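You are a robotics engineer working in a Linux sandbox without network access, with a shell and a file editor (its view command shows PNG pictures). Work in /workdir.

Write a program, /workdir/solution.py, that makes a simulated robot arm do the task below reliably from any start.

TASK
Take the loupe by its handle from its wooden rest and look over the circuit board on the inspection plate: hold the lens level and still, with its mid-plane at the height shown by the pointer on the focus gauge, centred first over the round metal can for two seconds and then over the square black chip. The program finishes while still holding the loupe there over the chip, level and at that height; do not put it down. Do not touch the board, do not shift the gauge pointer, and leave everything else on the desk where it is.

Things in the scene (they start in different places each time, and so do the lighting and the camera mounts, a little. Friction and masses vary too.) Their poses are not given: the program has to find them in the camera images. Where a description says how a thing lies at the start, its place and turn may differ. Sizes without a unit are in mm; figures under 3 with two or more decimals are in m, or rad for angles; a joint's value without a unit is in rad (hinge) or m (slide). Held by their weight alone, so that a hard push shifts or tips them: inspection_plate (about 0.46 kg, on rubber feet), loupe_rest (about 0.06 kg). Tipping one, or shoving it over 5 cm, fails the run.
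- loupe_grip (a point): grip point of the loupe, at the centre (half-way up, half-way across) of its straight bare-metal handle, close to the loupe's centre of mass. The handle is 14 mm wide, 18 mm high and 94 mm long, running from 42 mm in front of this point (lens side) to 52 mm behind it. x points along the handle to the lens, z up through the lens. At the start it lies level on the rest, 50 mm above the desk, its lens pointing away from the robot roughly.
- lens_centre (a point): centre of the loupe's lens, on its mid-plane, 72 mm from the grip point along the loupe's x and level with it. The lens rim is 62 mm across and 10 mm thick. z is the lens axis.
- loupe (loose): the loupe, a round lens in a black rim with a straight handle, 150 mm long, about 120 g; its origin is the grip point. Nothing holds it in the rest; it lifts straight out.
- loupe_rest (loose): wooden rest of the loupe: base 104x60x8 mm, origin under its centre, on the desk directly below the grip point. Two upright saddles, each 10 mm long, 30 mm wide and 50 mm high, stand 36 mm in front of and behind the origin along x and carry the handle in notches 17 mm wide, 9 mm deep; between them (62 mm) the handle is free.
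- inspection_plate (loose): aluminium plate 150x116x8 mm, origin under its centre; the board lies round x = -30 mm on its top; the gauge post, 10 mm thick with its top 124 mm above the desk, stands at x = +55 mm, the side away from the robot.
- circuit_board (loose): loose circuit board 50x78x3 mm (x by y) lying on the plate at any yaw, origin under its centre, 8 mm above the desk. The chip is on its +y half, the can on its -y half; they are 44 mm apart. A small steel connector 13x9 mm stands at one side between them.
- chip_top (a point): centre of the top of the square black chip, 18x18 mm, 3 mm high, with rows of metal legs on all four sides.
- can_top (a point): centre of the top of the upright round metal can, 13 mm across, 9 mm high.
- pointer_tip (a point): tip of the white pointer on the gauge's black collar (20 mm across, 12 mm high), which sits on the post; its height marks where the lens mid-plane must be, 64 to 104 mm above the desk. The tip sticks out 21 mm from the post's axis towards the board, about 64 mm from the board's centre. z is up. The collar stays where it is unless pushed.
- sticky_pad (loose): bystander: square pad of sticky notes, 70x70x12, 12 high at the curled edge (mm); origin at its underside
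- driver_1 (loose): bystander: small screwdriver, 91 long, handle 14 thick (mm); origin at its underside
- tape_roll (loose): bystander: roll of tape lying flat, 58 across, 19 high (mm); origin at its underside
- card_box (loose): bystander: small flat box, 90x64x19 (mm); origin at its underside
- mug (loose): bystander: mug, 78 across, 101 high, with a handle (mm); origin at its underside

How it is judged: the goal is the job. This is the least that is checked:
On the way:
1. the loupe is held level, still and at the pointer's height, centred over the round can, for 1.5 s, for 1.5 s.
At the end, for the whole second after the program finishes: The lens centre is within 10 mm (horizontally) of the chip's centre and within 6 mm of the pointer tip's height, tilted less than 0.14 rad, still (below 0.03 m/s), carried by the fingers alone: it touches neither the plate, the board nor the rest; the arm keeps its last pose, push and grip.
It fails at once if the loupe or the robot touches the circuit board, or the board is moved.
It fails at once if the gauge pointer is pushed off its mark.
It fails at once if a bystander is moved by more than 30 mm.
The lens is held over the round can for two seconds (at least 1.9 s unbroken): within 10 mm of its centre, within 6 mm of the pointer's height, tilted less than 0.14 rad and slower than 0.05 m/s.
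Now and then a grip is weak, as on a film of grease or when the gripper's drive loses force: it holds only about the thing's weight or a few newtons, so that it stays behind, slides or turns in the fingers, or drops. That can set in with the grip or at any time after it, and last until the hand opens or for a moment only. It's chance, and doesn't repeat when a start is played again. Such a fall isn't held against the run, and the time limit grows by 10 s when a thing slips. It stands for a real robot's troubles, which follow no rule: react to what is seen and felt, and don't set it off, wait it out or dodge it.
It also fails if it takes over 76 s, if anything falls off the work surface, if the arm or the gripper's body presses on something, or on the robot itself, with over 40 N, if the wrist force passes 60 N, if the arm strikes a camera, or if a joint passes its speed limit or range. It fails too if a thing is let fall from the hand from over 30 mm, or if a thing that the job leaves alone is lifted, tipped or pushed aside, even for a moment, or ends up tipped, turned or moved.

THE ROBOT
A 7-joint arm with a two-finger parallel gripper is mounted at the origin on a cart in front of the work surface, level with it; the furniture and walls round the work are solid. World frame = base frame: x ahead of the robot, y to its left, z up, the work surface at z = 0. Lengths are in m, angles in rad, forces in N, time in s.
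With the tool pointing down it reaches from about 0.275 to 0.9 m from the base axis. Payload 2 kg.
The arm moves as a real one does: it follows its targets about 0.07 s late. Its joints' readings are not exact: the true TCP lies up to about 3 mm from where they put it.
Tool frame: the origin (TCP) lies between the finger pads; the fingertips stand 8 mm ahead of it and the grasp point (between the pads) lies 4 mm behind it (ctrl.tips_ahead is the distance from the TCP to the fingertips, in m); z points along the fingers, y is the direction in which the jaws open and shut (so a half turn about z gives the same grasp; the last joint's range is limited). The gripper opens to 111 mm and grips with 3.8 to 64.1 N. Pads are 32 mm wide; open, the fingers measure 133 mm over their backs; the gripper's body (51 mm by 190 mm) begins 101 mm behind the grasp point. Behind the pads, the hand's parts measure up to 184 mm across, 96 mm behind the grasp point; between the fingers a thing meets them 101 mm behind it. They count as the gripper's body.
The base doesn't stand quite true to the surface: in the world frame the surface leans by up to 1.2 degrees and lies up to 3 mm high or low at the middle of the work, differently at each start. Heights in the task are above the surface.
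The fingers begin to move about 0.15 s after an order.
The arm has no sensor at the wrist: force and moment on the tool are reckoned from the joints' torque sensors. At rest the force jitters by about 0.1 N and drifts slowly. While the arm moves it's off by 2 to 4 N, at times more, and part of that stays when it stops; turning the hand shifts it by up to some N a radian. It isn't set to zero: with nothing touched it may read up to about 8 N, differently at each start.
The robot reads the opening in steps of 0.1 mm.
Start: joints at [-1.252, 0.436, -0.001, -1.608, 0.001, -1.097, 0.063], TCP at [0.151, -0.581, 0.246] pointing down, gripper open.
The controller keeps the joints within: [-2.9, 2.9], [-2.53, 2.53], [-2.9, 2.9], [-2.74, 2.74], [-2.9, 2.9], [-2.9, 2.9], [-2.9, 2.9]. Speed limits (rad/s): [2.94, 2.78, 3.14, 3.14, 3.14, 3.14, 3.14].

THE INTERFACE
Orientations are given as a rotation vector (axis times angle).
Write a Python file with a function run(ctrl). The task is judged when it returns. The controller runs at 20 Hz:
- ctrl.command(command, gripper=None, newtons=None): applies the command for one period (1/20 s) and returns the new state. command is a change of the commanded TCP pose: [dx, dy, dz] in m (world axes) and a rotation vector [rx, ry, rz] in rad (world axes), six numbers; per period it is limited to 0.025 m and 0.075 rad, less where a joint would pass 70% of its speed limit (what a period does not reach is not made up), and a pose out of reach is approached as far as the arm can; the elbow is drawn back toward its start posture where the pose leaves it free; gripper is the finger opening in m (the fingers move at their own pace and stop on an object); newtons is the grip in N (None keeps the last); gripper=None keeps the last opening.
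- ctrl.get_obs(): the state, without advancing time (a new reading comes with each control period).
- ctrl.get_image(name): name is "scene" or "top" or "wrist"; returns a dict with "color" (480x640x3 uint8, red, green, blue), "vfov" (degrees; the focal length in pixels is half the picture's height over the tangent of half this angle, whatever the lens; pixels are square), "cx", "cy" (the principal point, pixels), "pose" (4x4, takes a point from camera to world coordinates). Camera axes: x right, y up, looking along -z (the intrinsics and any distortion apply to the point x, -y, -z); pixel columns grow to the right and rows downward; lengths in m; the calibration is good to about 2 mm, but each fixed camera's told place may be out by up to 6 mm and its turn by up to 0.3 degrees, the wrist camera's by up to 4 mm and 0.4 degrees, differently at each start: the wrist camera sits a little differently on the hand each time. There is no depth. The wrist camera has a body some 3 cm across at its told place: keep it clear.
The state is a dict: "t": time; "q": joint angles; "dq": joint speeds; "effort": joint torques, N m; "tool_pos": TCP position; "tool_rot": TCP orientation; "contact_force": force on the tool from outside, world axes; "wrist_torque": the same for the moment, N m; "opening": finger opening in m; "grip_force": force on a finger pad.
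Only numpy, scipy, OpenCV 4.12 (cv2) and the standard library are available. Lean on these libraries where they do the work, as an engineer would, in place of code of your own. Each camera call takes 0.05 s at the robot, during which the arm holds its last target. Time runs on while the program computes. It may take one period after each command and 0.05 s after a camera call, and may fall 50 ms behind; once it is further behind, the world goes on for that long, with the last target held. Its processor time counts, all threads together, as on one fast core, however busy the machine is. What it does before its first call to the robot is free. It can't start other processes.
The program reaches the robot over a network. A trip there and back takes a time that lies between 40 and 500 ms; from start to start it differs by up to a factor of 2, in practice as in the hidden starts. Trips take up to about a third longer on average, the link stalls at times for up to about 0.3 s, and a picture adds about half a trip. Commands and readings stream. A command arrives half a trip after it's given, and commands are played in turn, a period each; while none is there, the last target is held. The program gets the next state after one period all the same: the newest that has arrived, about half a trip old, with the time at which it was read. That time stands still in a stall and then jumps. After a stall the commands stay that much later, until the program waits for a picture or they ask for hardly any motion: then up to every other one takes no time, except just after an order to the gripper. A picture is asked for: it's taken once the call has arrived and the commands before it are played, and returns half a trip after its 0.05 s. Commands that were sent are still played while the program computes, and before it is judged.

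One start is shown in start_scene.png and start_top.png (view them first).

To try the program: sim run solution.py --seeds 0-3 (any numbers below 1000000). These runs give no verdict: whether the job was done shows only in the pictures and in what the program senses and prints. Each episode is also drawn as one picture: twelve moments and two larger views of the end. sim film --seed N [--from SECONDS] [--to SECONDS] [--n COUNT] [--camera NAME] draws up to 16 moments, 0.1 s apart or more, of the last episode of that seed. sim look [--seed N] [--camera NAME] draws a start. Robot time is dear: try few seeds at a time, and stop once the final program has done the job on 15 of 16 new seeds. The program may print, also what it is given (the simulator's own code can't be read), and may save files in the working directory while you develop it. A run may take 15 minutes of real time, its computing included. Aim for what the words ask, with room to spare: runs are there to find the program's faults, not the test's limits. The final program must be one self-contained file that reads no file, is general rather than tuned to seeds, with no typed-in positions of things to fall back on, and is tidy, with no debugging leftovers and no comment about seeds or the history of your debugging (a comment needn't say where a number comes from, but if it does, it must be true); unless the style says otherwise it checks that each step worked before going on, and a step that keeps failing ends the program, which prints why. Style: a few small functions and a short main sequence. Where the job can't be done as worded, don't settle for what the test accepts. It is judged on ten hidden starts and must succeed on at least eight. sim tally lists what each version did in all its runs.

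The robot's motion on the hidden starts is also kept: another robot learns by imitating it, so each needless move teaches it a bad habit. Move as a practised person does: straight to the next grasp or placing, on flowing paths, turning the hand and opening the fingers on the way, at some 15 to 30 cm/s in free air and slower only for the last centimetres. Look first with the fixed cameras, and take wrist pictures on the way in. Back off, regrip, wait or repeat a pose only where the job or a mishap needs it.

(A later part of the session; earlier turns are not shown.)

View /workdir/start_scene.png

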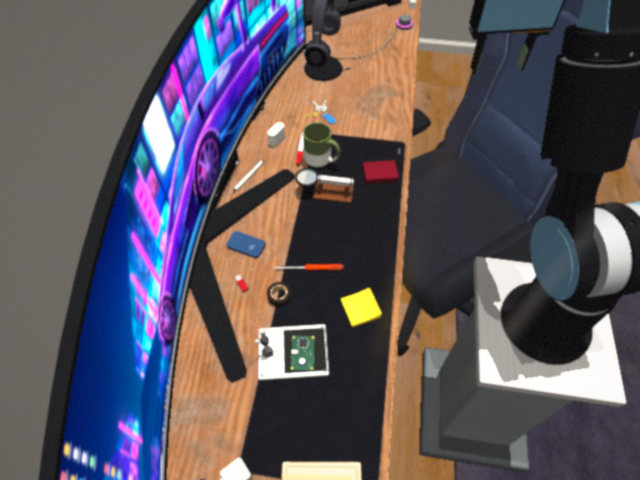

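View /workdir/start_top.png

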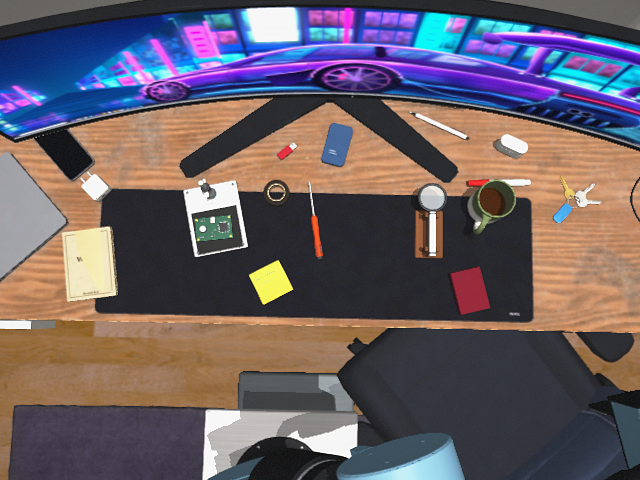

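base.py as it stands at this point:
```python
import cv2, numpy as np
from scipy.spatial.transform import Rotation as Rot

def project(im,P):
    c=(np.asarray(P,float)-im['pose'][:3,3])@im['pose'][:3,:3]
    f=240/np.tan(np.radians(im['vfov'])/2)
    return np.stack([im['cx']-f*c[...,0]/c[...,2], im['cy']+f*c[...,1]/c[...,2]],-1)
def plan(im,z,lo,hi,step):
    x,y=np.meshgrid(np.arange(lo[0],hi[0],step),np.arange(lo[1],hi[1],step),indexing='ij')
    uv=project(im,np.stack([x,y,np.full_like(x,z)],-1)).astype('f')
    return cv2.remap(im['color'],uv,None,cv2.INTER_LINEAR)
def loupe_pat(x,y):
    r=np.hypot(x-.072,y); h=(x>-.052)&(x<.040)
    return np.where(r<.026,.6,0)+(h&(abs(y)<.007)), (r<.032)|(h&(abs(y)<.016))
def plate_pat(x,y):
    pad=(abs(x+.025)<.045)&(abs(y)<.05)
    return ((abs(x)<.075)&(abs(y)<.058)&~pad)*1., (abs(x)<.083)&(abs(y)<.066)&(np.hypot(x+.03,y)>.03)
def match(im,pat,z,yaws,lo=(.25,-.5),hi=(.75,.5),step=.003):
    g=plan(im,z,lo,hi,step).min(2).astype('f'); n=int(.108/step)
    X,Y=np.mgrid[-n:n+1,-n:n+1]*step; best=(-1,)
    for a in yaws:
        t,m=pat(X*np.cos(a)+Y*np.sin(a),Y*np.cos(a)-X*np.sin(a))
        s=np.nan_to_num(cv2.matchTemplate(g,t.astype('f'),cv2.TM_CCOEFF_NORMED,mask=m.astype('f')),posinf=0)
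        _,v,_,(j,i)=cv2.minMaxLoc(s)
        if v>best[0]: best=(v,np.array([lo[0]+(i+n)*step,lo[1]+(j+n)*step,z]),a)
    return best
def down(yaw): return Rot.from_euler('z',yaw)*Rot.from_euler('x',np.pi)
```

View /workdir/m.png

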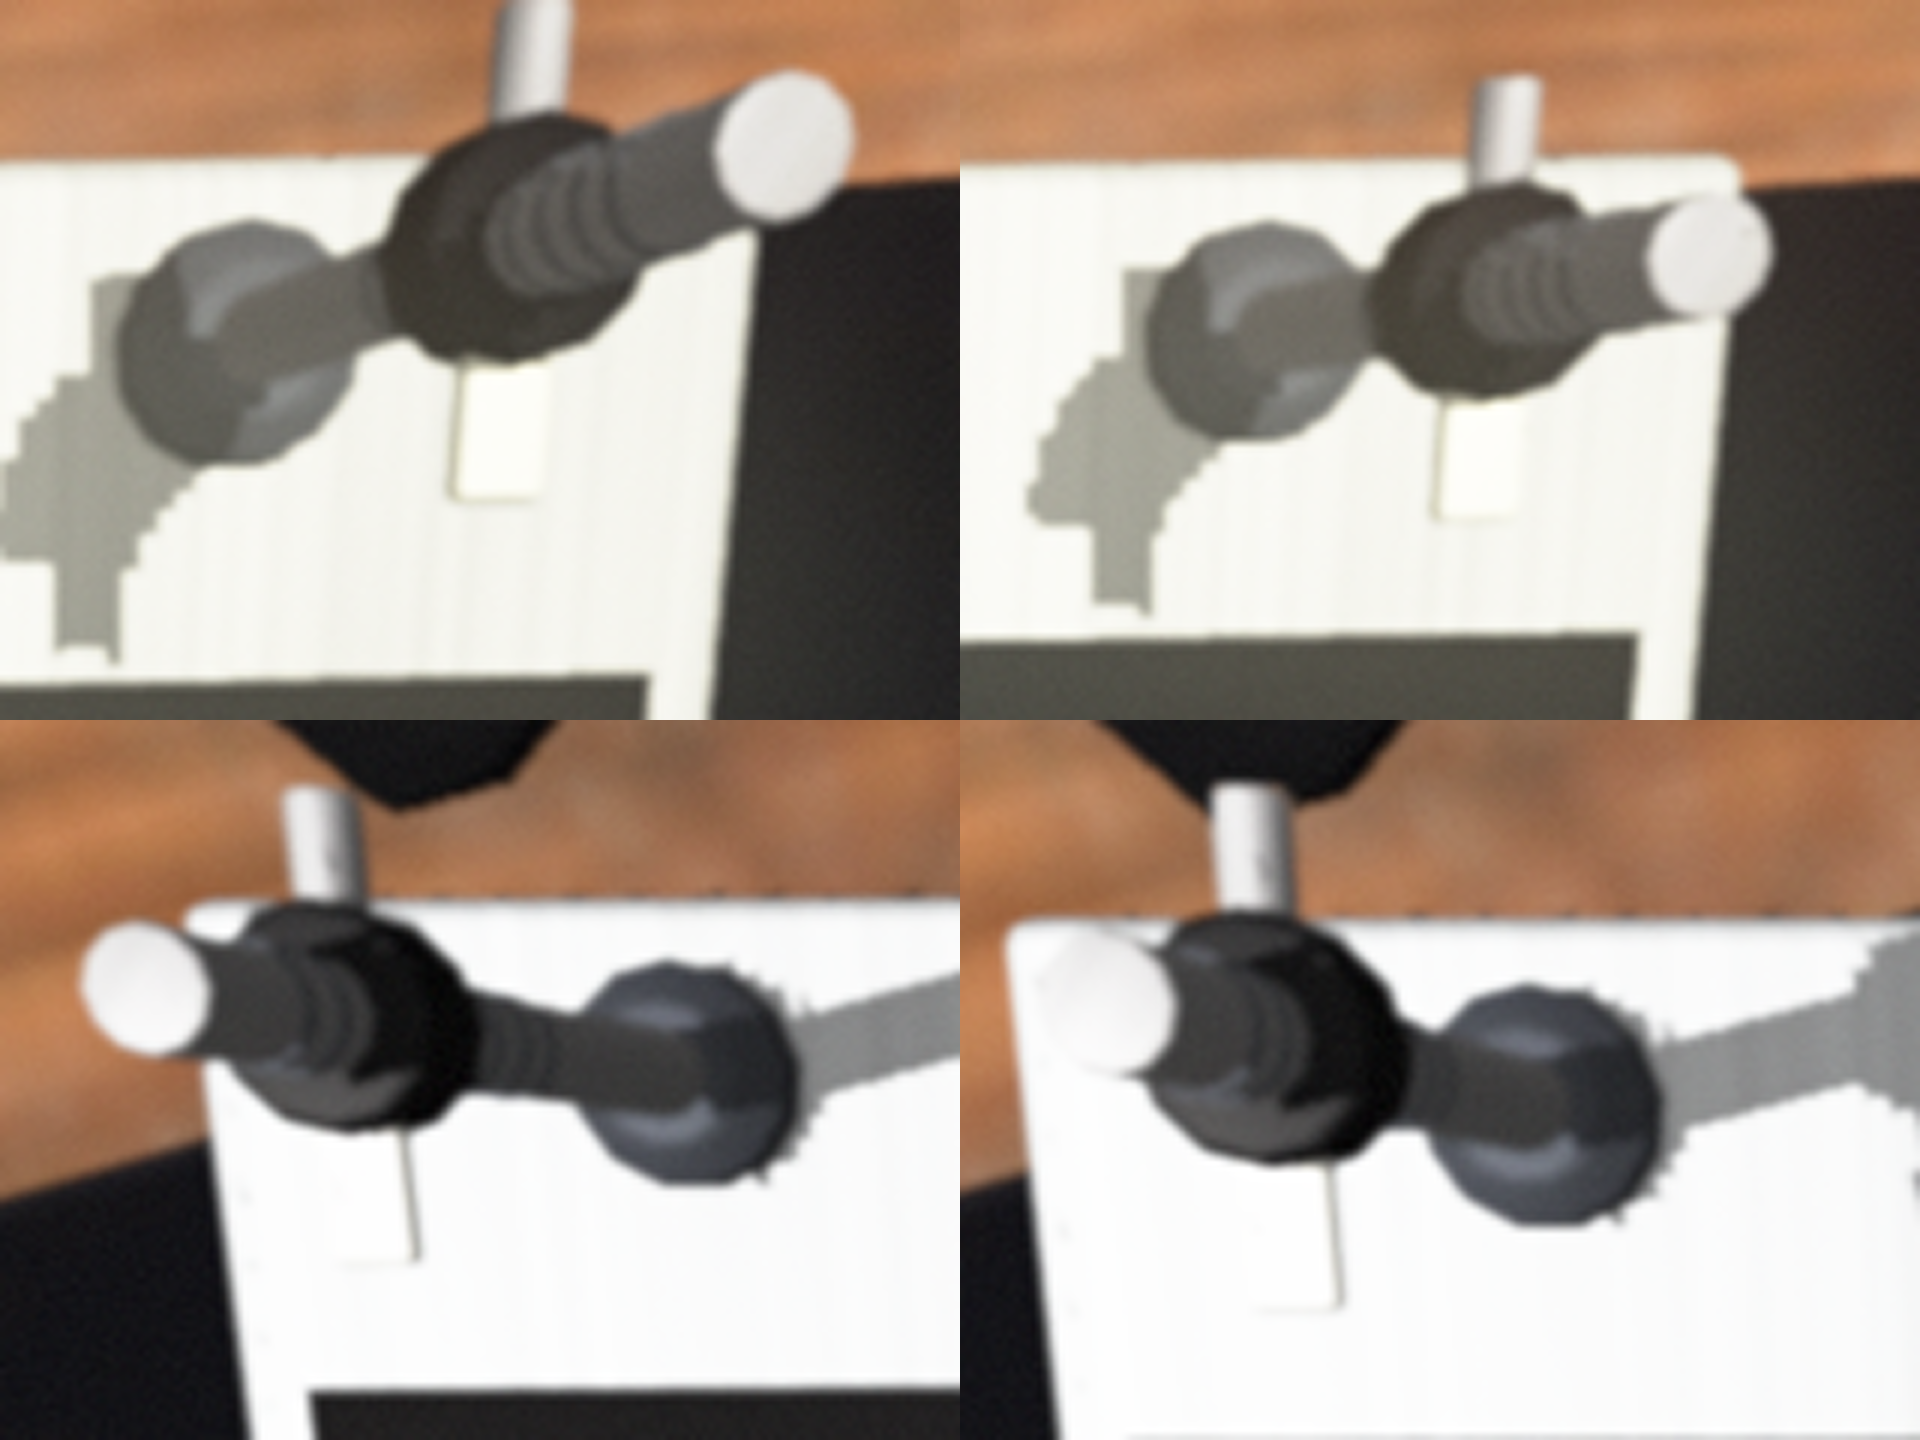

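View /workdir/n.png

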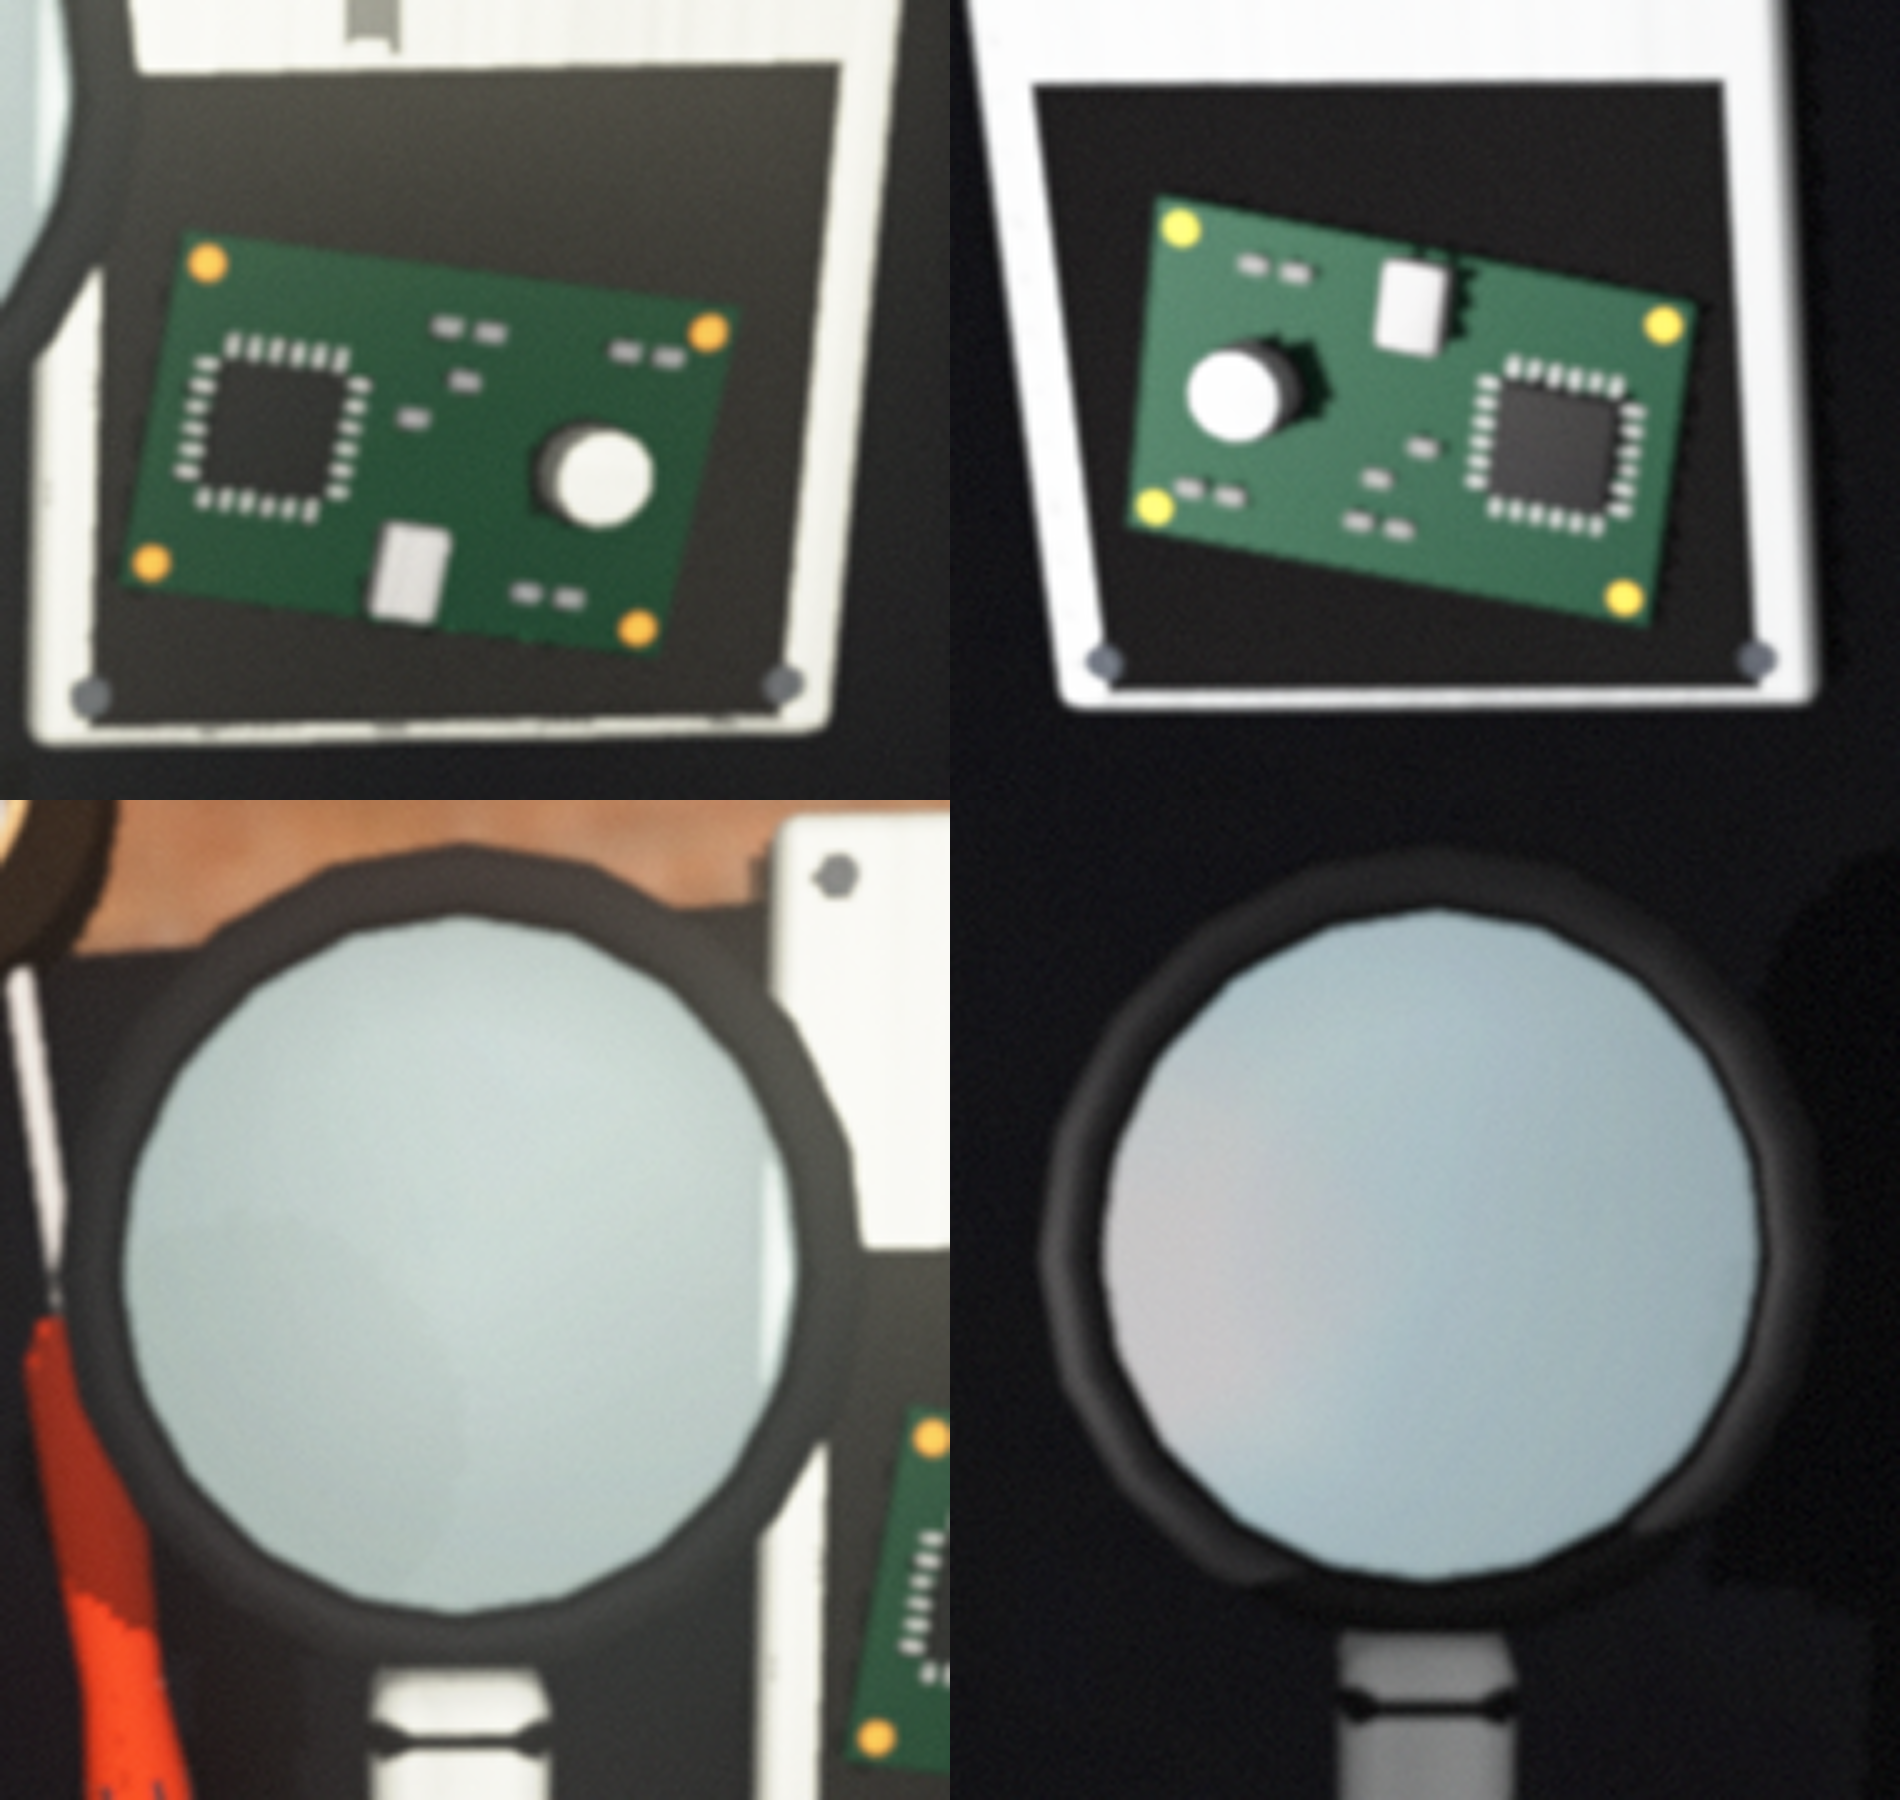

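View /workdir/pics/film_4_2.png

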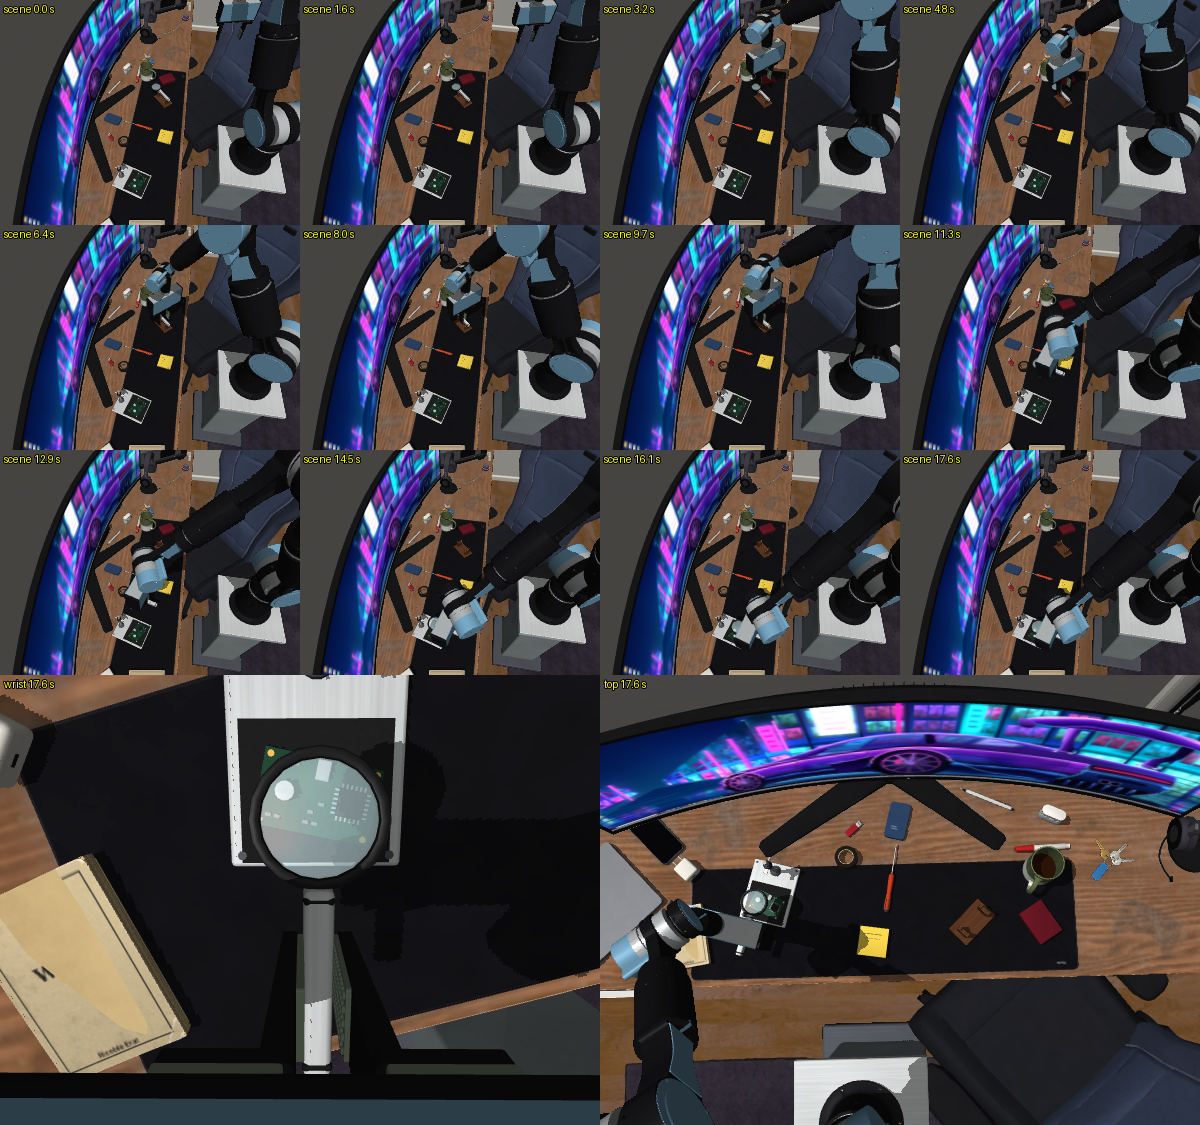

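```bash
cd /workdir; cat > cal.py <<'E'
from base import *
import pickle
from scipy.optimize import least_squares
from scipy.ndimage import map_coordinates, gaussian_filter1d
np.set_printoptions(precision=4,suppress=True,linewidth=160)
def line(a,b,n):
    p=np.linspace(a,b,n+1); return np.stack([p[:-1],p[1:]],1)
def arc(c,r,a0,a1,n):
    a=np.linspace(a0,a1,n+1); p=np.asarray(c)+r*np.c_[np.cos(a),np.sin(a),0*a]; return np.stack([p[:-1],p[1:]],1)
def edges(im,S,reach):
    g=im.setdefault('g',im['color'].min(2).astype('f'))
    uv=project(im,S); m=uv.mean(1); t=uv[:,1]-uv[:,0]; t/=np.linalg.norm(t,axis=1)[:,None]; n=np.c_[t[:,1],-t[:,0]]
    d=np.arange(-reach-2,reach+2.01,.25); q=m[:,None]+d[None,:,None]*n[:,None]
    pr=map_coordinates(g,[q[...,1],q[...,0]],order=1,cval=np.nan)
    gr=np.nan_to_num(gaussian_filter1d(pr,2.5,axis=1,order=1))[:,8:-8]*4
    k=gr.argmax(1); ok=(gr.max(1)>10)&(k>0)&(k<gr.shape[1]-1)
    return m+d[8:-8][k][:,None]*n,n,ok
def fit(ims,model,x0,sig,reaches=(10,5,2.5,2.5)):
    x=np.array(x0,float);x0=x.copy();sig=np.array(sig,float)
    for r in reaches:
        E=[edges(im,model(x,im),r) for im in ims]
        def res(x): return np.concatenate([((project(im,model(x,im)).mean(1)-e)*n).sum(1)[ok] for im,(e,n,ok) in zip(ims,E)]+[.3*(x-x0)/sig])
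        s=least_squares(res,x,loss='soft_l1' if r>3 else 'cauchy',f_scale=.4,x_scale=sig); x=s.x
    return x,s.fun[:-len(x)],E
def place(x,S): return S@Rot.from_euler('xyz',x[3:6]).as_matrix().T+x[:3]
def rect(x0,x1,y,z,n,m=.006):
    return np.concatenate([line([x0+m,-y,z],[x1-m,-y,z],n),line([x1,-y+m,z],[x1,y-m,z],n),line([x1-m,y,z],[x0+m,y,z],n),line([x0,y-m,z],[x0,-y+m,z],n)])
def draw(im,S,s=4,pad=20):
    uv=project(im,S); lo=np.maximum(uv.reshape(-1,2).min(0)-pad,0).astype(int)
    I=cv2.resize(cv2.copyMakeBorder(im['color'],0,400,0,400,0)[lo[1]:lo[1]+960//s,lo[0]:lo[0]+960//s,::-1],None,fx=s,fy=s,interpolation=cv2.INTER_CUBIC)
    for a,b in (uv-lo+.5)*s-.5: cv2.line(I,tuple((a*16).astype(int)),tuple((b*16).astype(int)),(0,0,255),1,16,4)
    return I
if __name__=='__main__':
  out=[]
  for f in ['d/e2.pkl','d/e3.pkl']:
    A={d['tag']:d for d in pickle.load(open(f,'rb'))[0]}
    _,pl,b=match(A['p0'],plate_pat,.008,np.radians(np.arange(-30,31,3)))
    def model(x,im): return place(x,np.concatenate([rect(-.075,.075,.058,.008,20),rect(x[6],x[7],x[8],.008,15)[:,::-1]]))
    for t in ['p0','p1','p2']:
        x,r,E=fit([A[t]],model,[pl[0],pl[1],0,0,0,b,-.072,.012,.05],[.01,.01,.01,.02,.02,.1,.003,.01,.003])
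        print(t,x,len(r),np.median(abs(r)))
        if t!='p1': out.append(draw(A[t],model(x,A[t])))
    ims=[A[t] for t in ['p0','p1','p2','p3','p4','p5']]
    x,r,E=fit(ims,model,x,[.01,.01,.01,.02,.02,.1,.003,.01,.003]);print('all',x,np.median(abs(r)))
  cv2.imwrite('m.png',np.vstack([np.hstack(out[:2]),np.hstack(out[2:])]))
E
python3 cal.py
```

View /workdir/m.png

```text
p0 [ 0.5494 -0.1388 -0.0017 -0.0065  0.0385 -0.0383 -0.0722  0.0195  0.0498] 136 0.24044702254393002
p1 [ 0.549  -0.1386 -0.0014  0.001   0.0205 -0.039  -0.0723  0.0198  0.0507] 124 0.03588674217673326
p2 [ 0.5489 -0.1392 -0.0016  0.0133  0.0293 -0.0402 -0.0723  0.0195  0.0502] 131 0.20060717548968277
all [ 0.549  -0.1384 -0.0011 -0.0005  0.0227 -0.0389 -0.0723  0.0196  0.0502] 0.27289486499479343
p0 [ 0.549   0.2171  0.0024  0.0137  0.0095 -0.2562 -0.072  -0.0589  0.0514] 122 0.0382238683883937
p1 [ 0.5494  0.2172  0.0021  0.0055  0.0098 -0.2585 -0.0722  0.0067  0.0499] 119 0.06833159006045894
p2 [ 0.5493  0.2169  0.0023  0.0061  0.0144 -0.2548 -0.0721  0.0126  0.05  ] 115 0.03437558375111131
all [ 0.5493  0.2171  0.0023  0.0083  0.0138 -0.2562 -0.072   0.0195  0.0499] 0.24955978727969663
```

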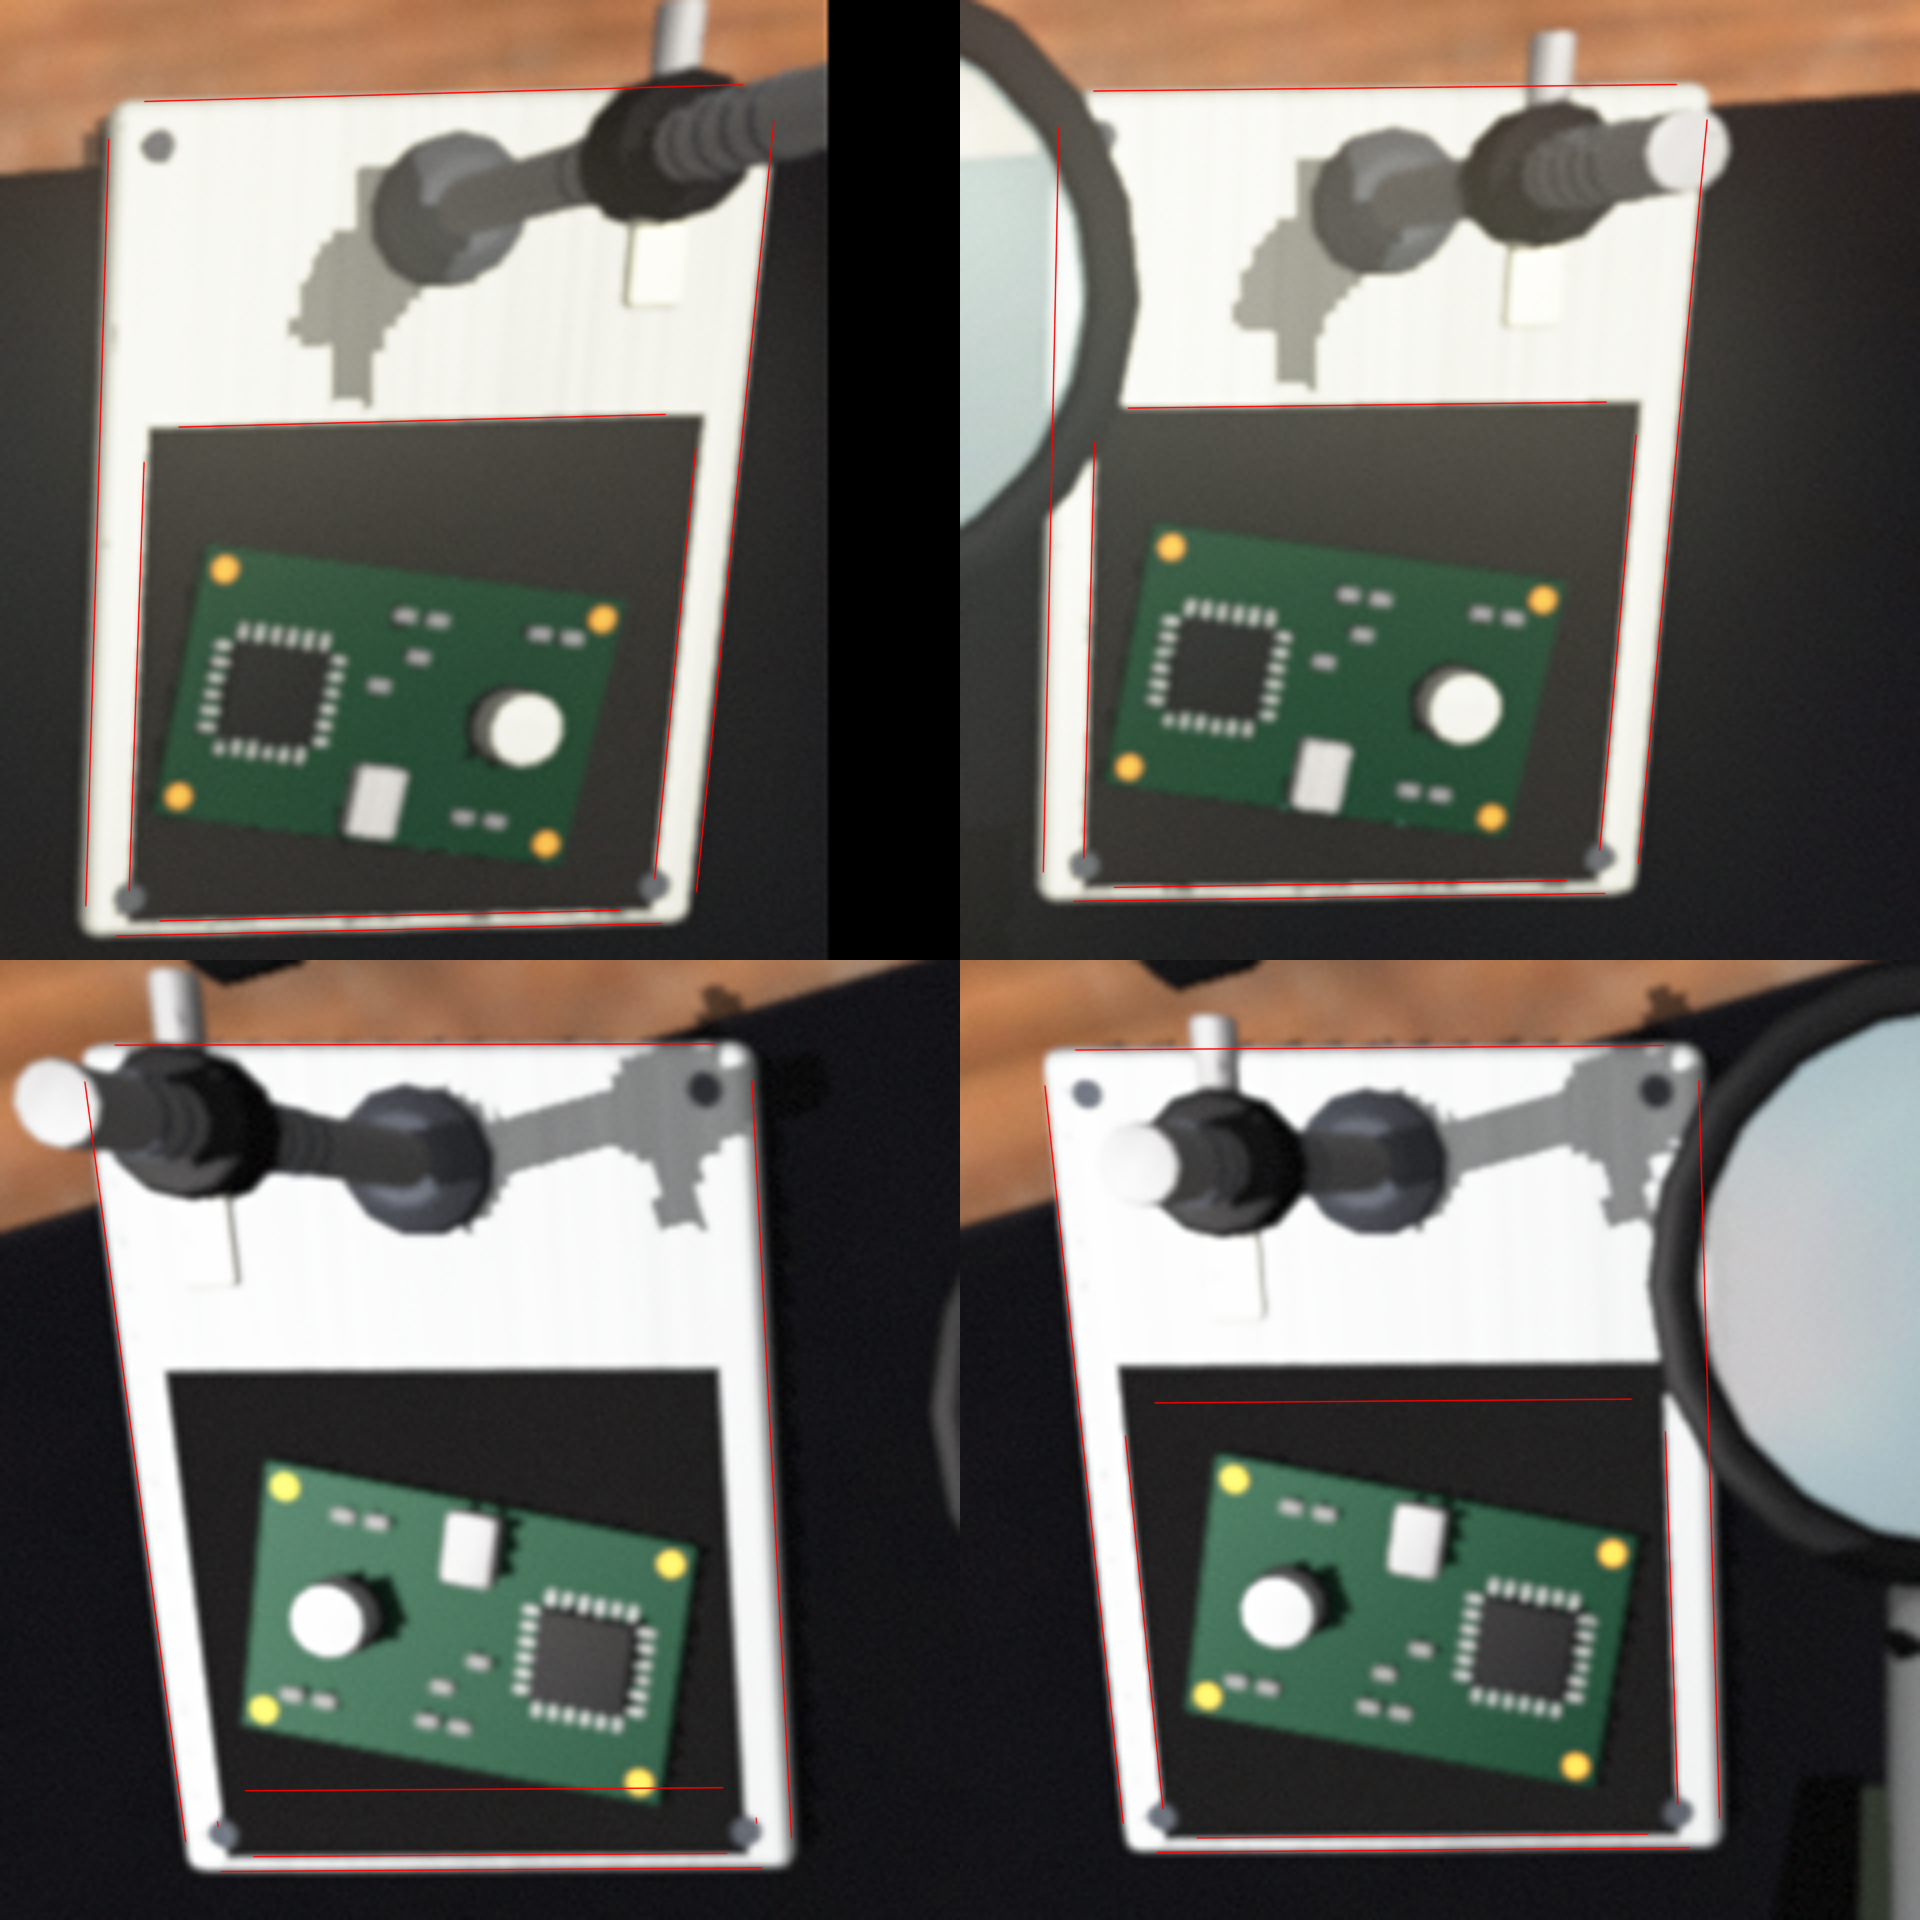

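```bash
cd /workdir; cat > cal2.py <<'E'
from cal import *
out=[];out2=[];out3=[]
for f in ['d/e2.pkl','d/e3.pkl']:
    A={d['tag']:d for d in pickle.load(open(f,'rb'))[0]}
    _,pl,b=match(A['p0'],plate_pat,.008,np.radians(np.arange(-30,31,3)))
    def view(x,im):
        c=Rot.from_euler('xyz',x[3:6]).inv().apply(im['pose'][:3,3]-x[:3]); return np.arctan2(c[1],c[0]-.055)
    def plate(x,im):
        a=view(x,im); o=rect(-.075,.075,.058,.008,20); o=np.delete(o,np.s_[40:60] if a>0 else np.s_[0:20],0)
        return place(x,np.concatenate([o,rect(-.072,.020,.05,.008,15)[:,::-1]]))
    def gauge(x,im,r=.0098):
        a=view(x,im); h=x[6]
        return place(x,np.concatenate([arc([.055,0,.124],.005,a-1.2,a+1.2,10),arc([.055,0,h-.006],r,a+.6,a+1.57,6)[:,::-1],arc([.055,0,h-.006],r,a-1.57,a-.6,6)[:,::-1],arc([.055,0,h+.006],r,a+1.57,a+2.3,5)[:,::-1],arc([.055,0,h+.006],r,a-2.3,a-1.57,5)[:,::-1]]))
    def full(x,im): return np.concatenate([plate(x,im),gauge(x,im)])
    for t in ['p0','p1','p2']:
        im=A[t]
        x,r,E=fit([im],plate,[pl[0],pl[1],0,0,0,b],[.01,.01,.01,.01,.01,.1])
        print(t,x,len(r),np.median(abs(r)))
        sc=[]
        hs=np.arange(.058,.11,.001)
        for h in hs:
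            S=gauge(np.r_[x,h],im); e,n,ok=edges(im,S,2); sc.append((ok*np.exp(-((project(im,S).mean(1)-e)**2).sum(1)/2))[10:].sum())
        x,r,E=fit([im],full,np.r_[x,hs[np.argmax(sc)]],[.01,.01,.01,.01,.01,.1,.01],(3,2,2))
        print('  ',x,len(r),np.median(abs(r)),max(sc), 'abs', place(x,np.array([.034,0,x[6]])))
        tab=rect(.034,.045,.003,x[6],1,0)
        if t!='p2' or 1: out.append(draw(im,np.concatenate([gauge(x,im),place(x,tab)]),10,25)[:640,:640])
    ims=[A[t] for t in ['p0','p1','p2','p3']]
    x,r,E=fit(ims,full,x,[.01,.01,.01,.02,.02,.1,.01],(3,2,2));print('all',x,np.median(abs(r)))
    # board
    im=A['p1'];g=np.mgrid[-.09:.03:.00015,-.06:.06:.00015]
    uv=project(im,place(x,np.stack([g[0],g[1],0*g[0]+.011],-1))).astype('f');out3.append(cv2.remap(im['color'],uv,None,cv2.INTER_CUBIC)[...,::-1])
    # loupe
    _,g,a=match(A['h17'],loupe_pat,.055,np.radians(np.arange(-60,61,3)))
    def lou(x,im): 
        return place(x,np.concatenate([arc([.072,0,0],x[6],0,2*np.pi,36),line([-.04,-x[7],.006],[.03,-x[7],.006],14),line([.03,x[7],.006],[-.04,x[7],.006],14)]))
    x0=[g[0],g[1],.05,0,0,a,.0265,.007]
    x,r,E=fit([A[t] for t in ['h17b','h11','atgrip']],lou,x0,[.01,.01,.01,.005,.005,.1,.002,.002]);print('loupe',x,np.median(abs(r)))
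    for t in ['h17','h17b','h11','atgrip','closed']:
        y,r,E=fit([A[t]],lou,np.r_[x[:6],.0265,.007],[.01,.01,.01,.01,.01,.1,1e-6,1e-6]);print(t,y,np.median(abs(r)))
        if t in('h11','atgrip'): out2.append(draw(A[t],lou(y,A[t]),2,100))
cv2.imwrite('m.png',np.vstack([np.hstack(out[:3]),np.hstack(out[3:])]))
cv2.imwrite('n.png',np.hstack(out3))
E
python3 cal2.py
```

View /workdir/m.png

View /workdir/n.png

```text
p0 [ 0.5492 -0.1389 -0.0015  0.0157  0.0218 -0.0392] 117 0.22384188332730484
   [ 0.5492 -0.139  -0.0017  0.0146  0.0272 -0.0409  0.0815] 135 0.23031075854831734 12.588549623296746 abs [ 0.5853 -0.1417  0.0788]
p1 [ 0.5489 -0.1389 -0.0013  0.016   0.0194 -0.0391] 111 0.23561745610551366
   [ 0.5489 -0.139  -0.0015  0.0108  0.026  -0.0395  0.0791] 140 0.2503019718620662 9.8263763345081 abs [ 0.5849 -0.1413  0.0766]
p2 [ 0.5488 -0.1391 -0.0005  0.0121  0.0065 -0.0392] 117 0.24642642798557235
   [ 0.5488 -0.1392 -0.0012  0.0089  0.0231 -0.0386  0.0824] 144 0.24896771333115336 5.290822470831618 abs [ 0.5846 -0.1413  0.0804]
all [ 0.5489 -0.139  -0.0014  0.0109  0.0258 -0.0389  0.0819] 0.2541609319562246
loupe [ 0.5292  0.1444  0.058  -0.0012  0.0008 -0.0624  0.0253  0.0068] 0.4644089776417392
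h17 [ 0.5286  0.1446  0.0459  0.0004  0.0057 -0.0625  0.0265  0.007 ] 0.01047347426684957
h17b [ 0.5286  0.1447  0.0457  0.0045  0.0067 -0.0623  0.0265  0.007 ] 0.03381853853333065
h11 [ 0.5293  0.1443  0.0507  0.003   0.0599 -0.0641  0.0265  0.007 ] 0.03607760122019053
atgrip [ 0.5296  0.1439  0.0509  0.0003  0.0547 -0.0646  0.0265  0.007 ] 0.21037577855317657
closed [ 0.5298  0.1474  0.0453 -0.007  -0.0213 -0.1006  0.0265  0.007 ] 0.2340552366638401
p0 [ 0.549   0.2177  0.0023  0.0021  0.0066 -0.2552] 116 0.2128407015226469
   [ 0.5491  0.2177  0.002   0.0041  0.0111 -0.2561  0.0938] 140 0.18579246803556823 10.364901441115602 abs [0.5829 0.2084 0.0955]
p1 [ 0.5492  0.2172  0.0025 -0.0021  0.0016 -0.2597] 118 0.18902888220421132
   [ 0.5493  0.2173  0.002   0.004   0.0109 -0.2576  0.0937] 146 0.22749504384327193 5.327244839722181 abs [0.5831 0.208  0.0953]
p2 [ 0.5491  0.2169  0.0027  0.0008  0.0017 -0.2572] 119 0.07549250400880934
   [ 0.5492  0.217   0.0022  0.0061  0.0104 -0.2558  0.0889] 149 0.23495341400907913 9.32171609555722 abs [0.5828 0.2076 0.0907]
all [ 0.5492  0.2172  0.0022  0.0053  0.0122 -0.2563  0.0901] 0.25783345431409277
loupe [ 0.4653 -0.2782  0.0446 -0.0028 -0.0007 -0.7907  0.0265  0.0074] 0.25129100894203693
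h17 [ 0.4674 -0.279   0.0627 -0.0105  0.2065 -0.7981  0.0265  0.007 ] 0.23500532197951302
h17b [ 0.4671 -0.279   0.0621 -0.0084  0.2036 -0.7965  0.0265  0.007 ] 0.24191633635065513
h11 [ 0.4665 -0.2787  0.0557 -0.0003  0.1468 -0.7974  0.0265  0.007 ] 0.20496926667752108
atgrip [ 0.4659 -0.2785  0.0502 -0.0004  0.0828 -0.7963  0.0265  0.007 ] 0.1283357336700345
closed [ 0.4666 -0.2769  0.0429 -0.004  -0.0222 -0.7847  0.0265  0.007 ] 0.23953805212003032
```

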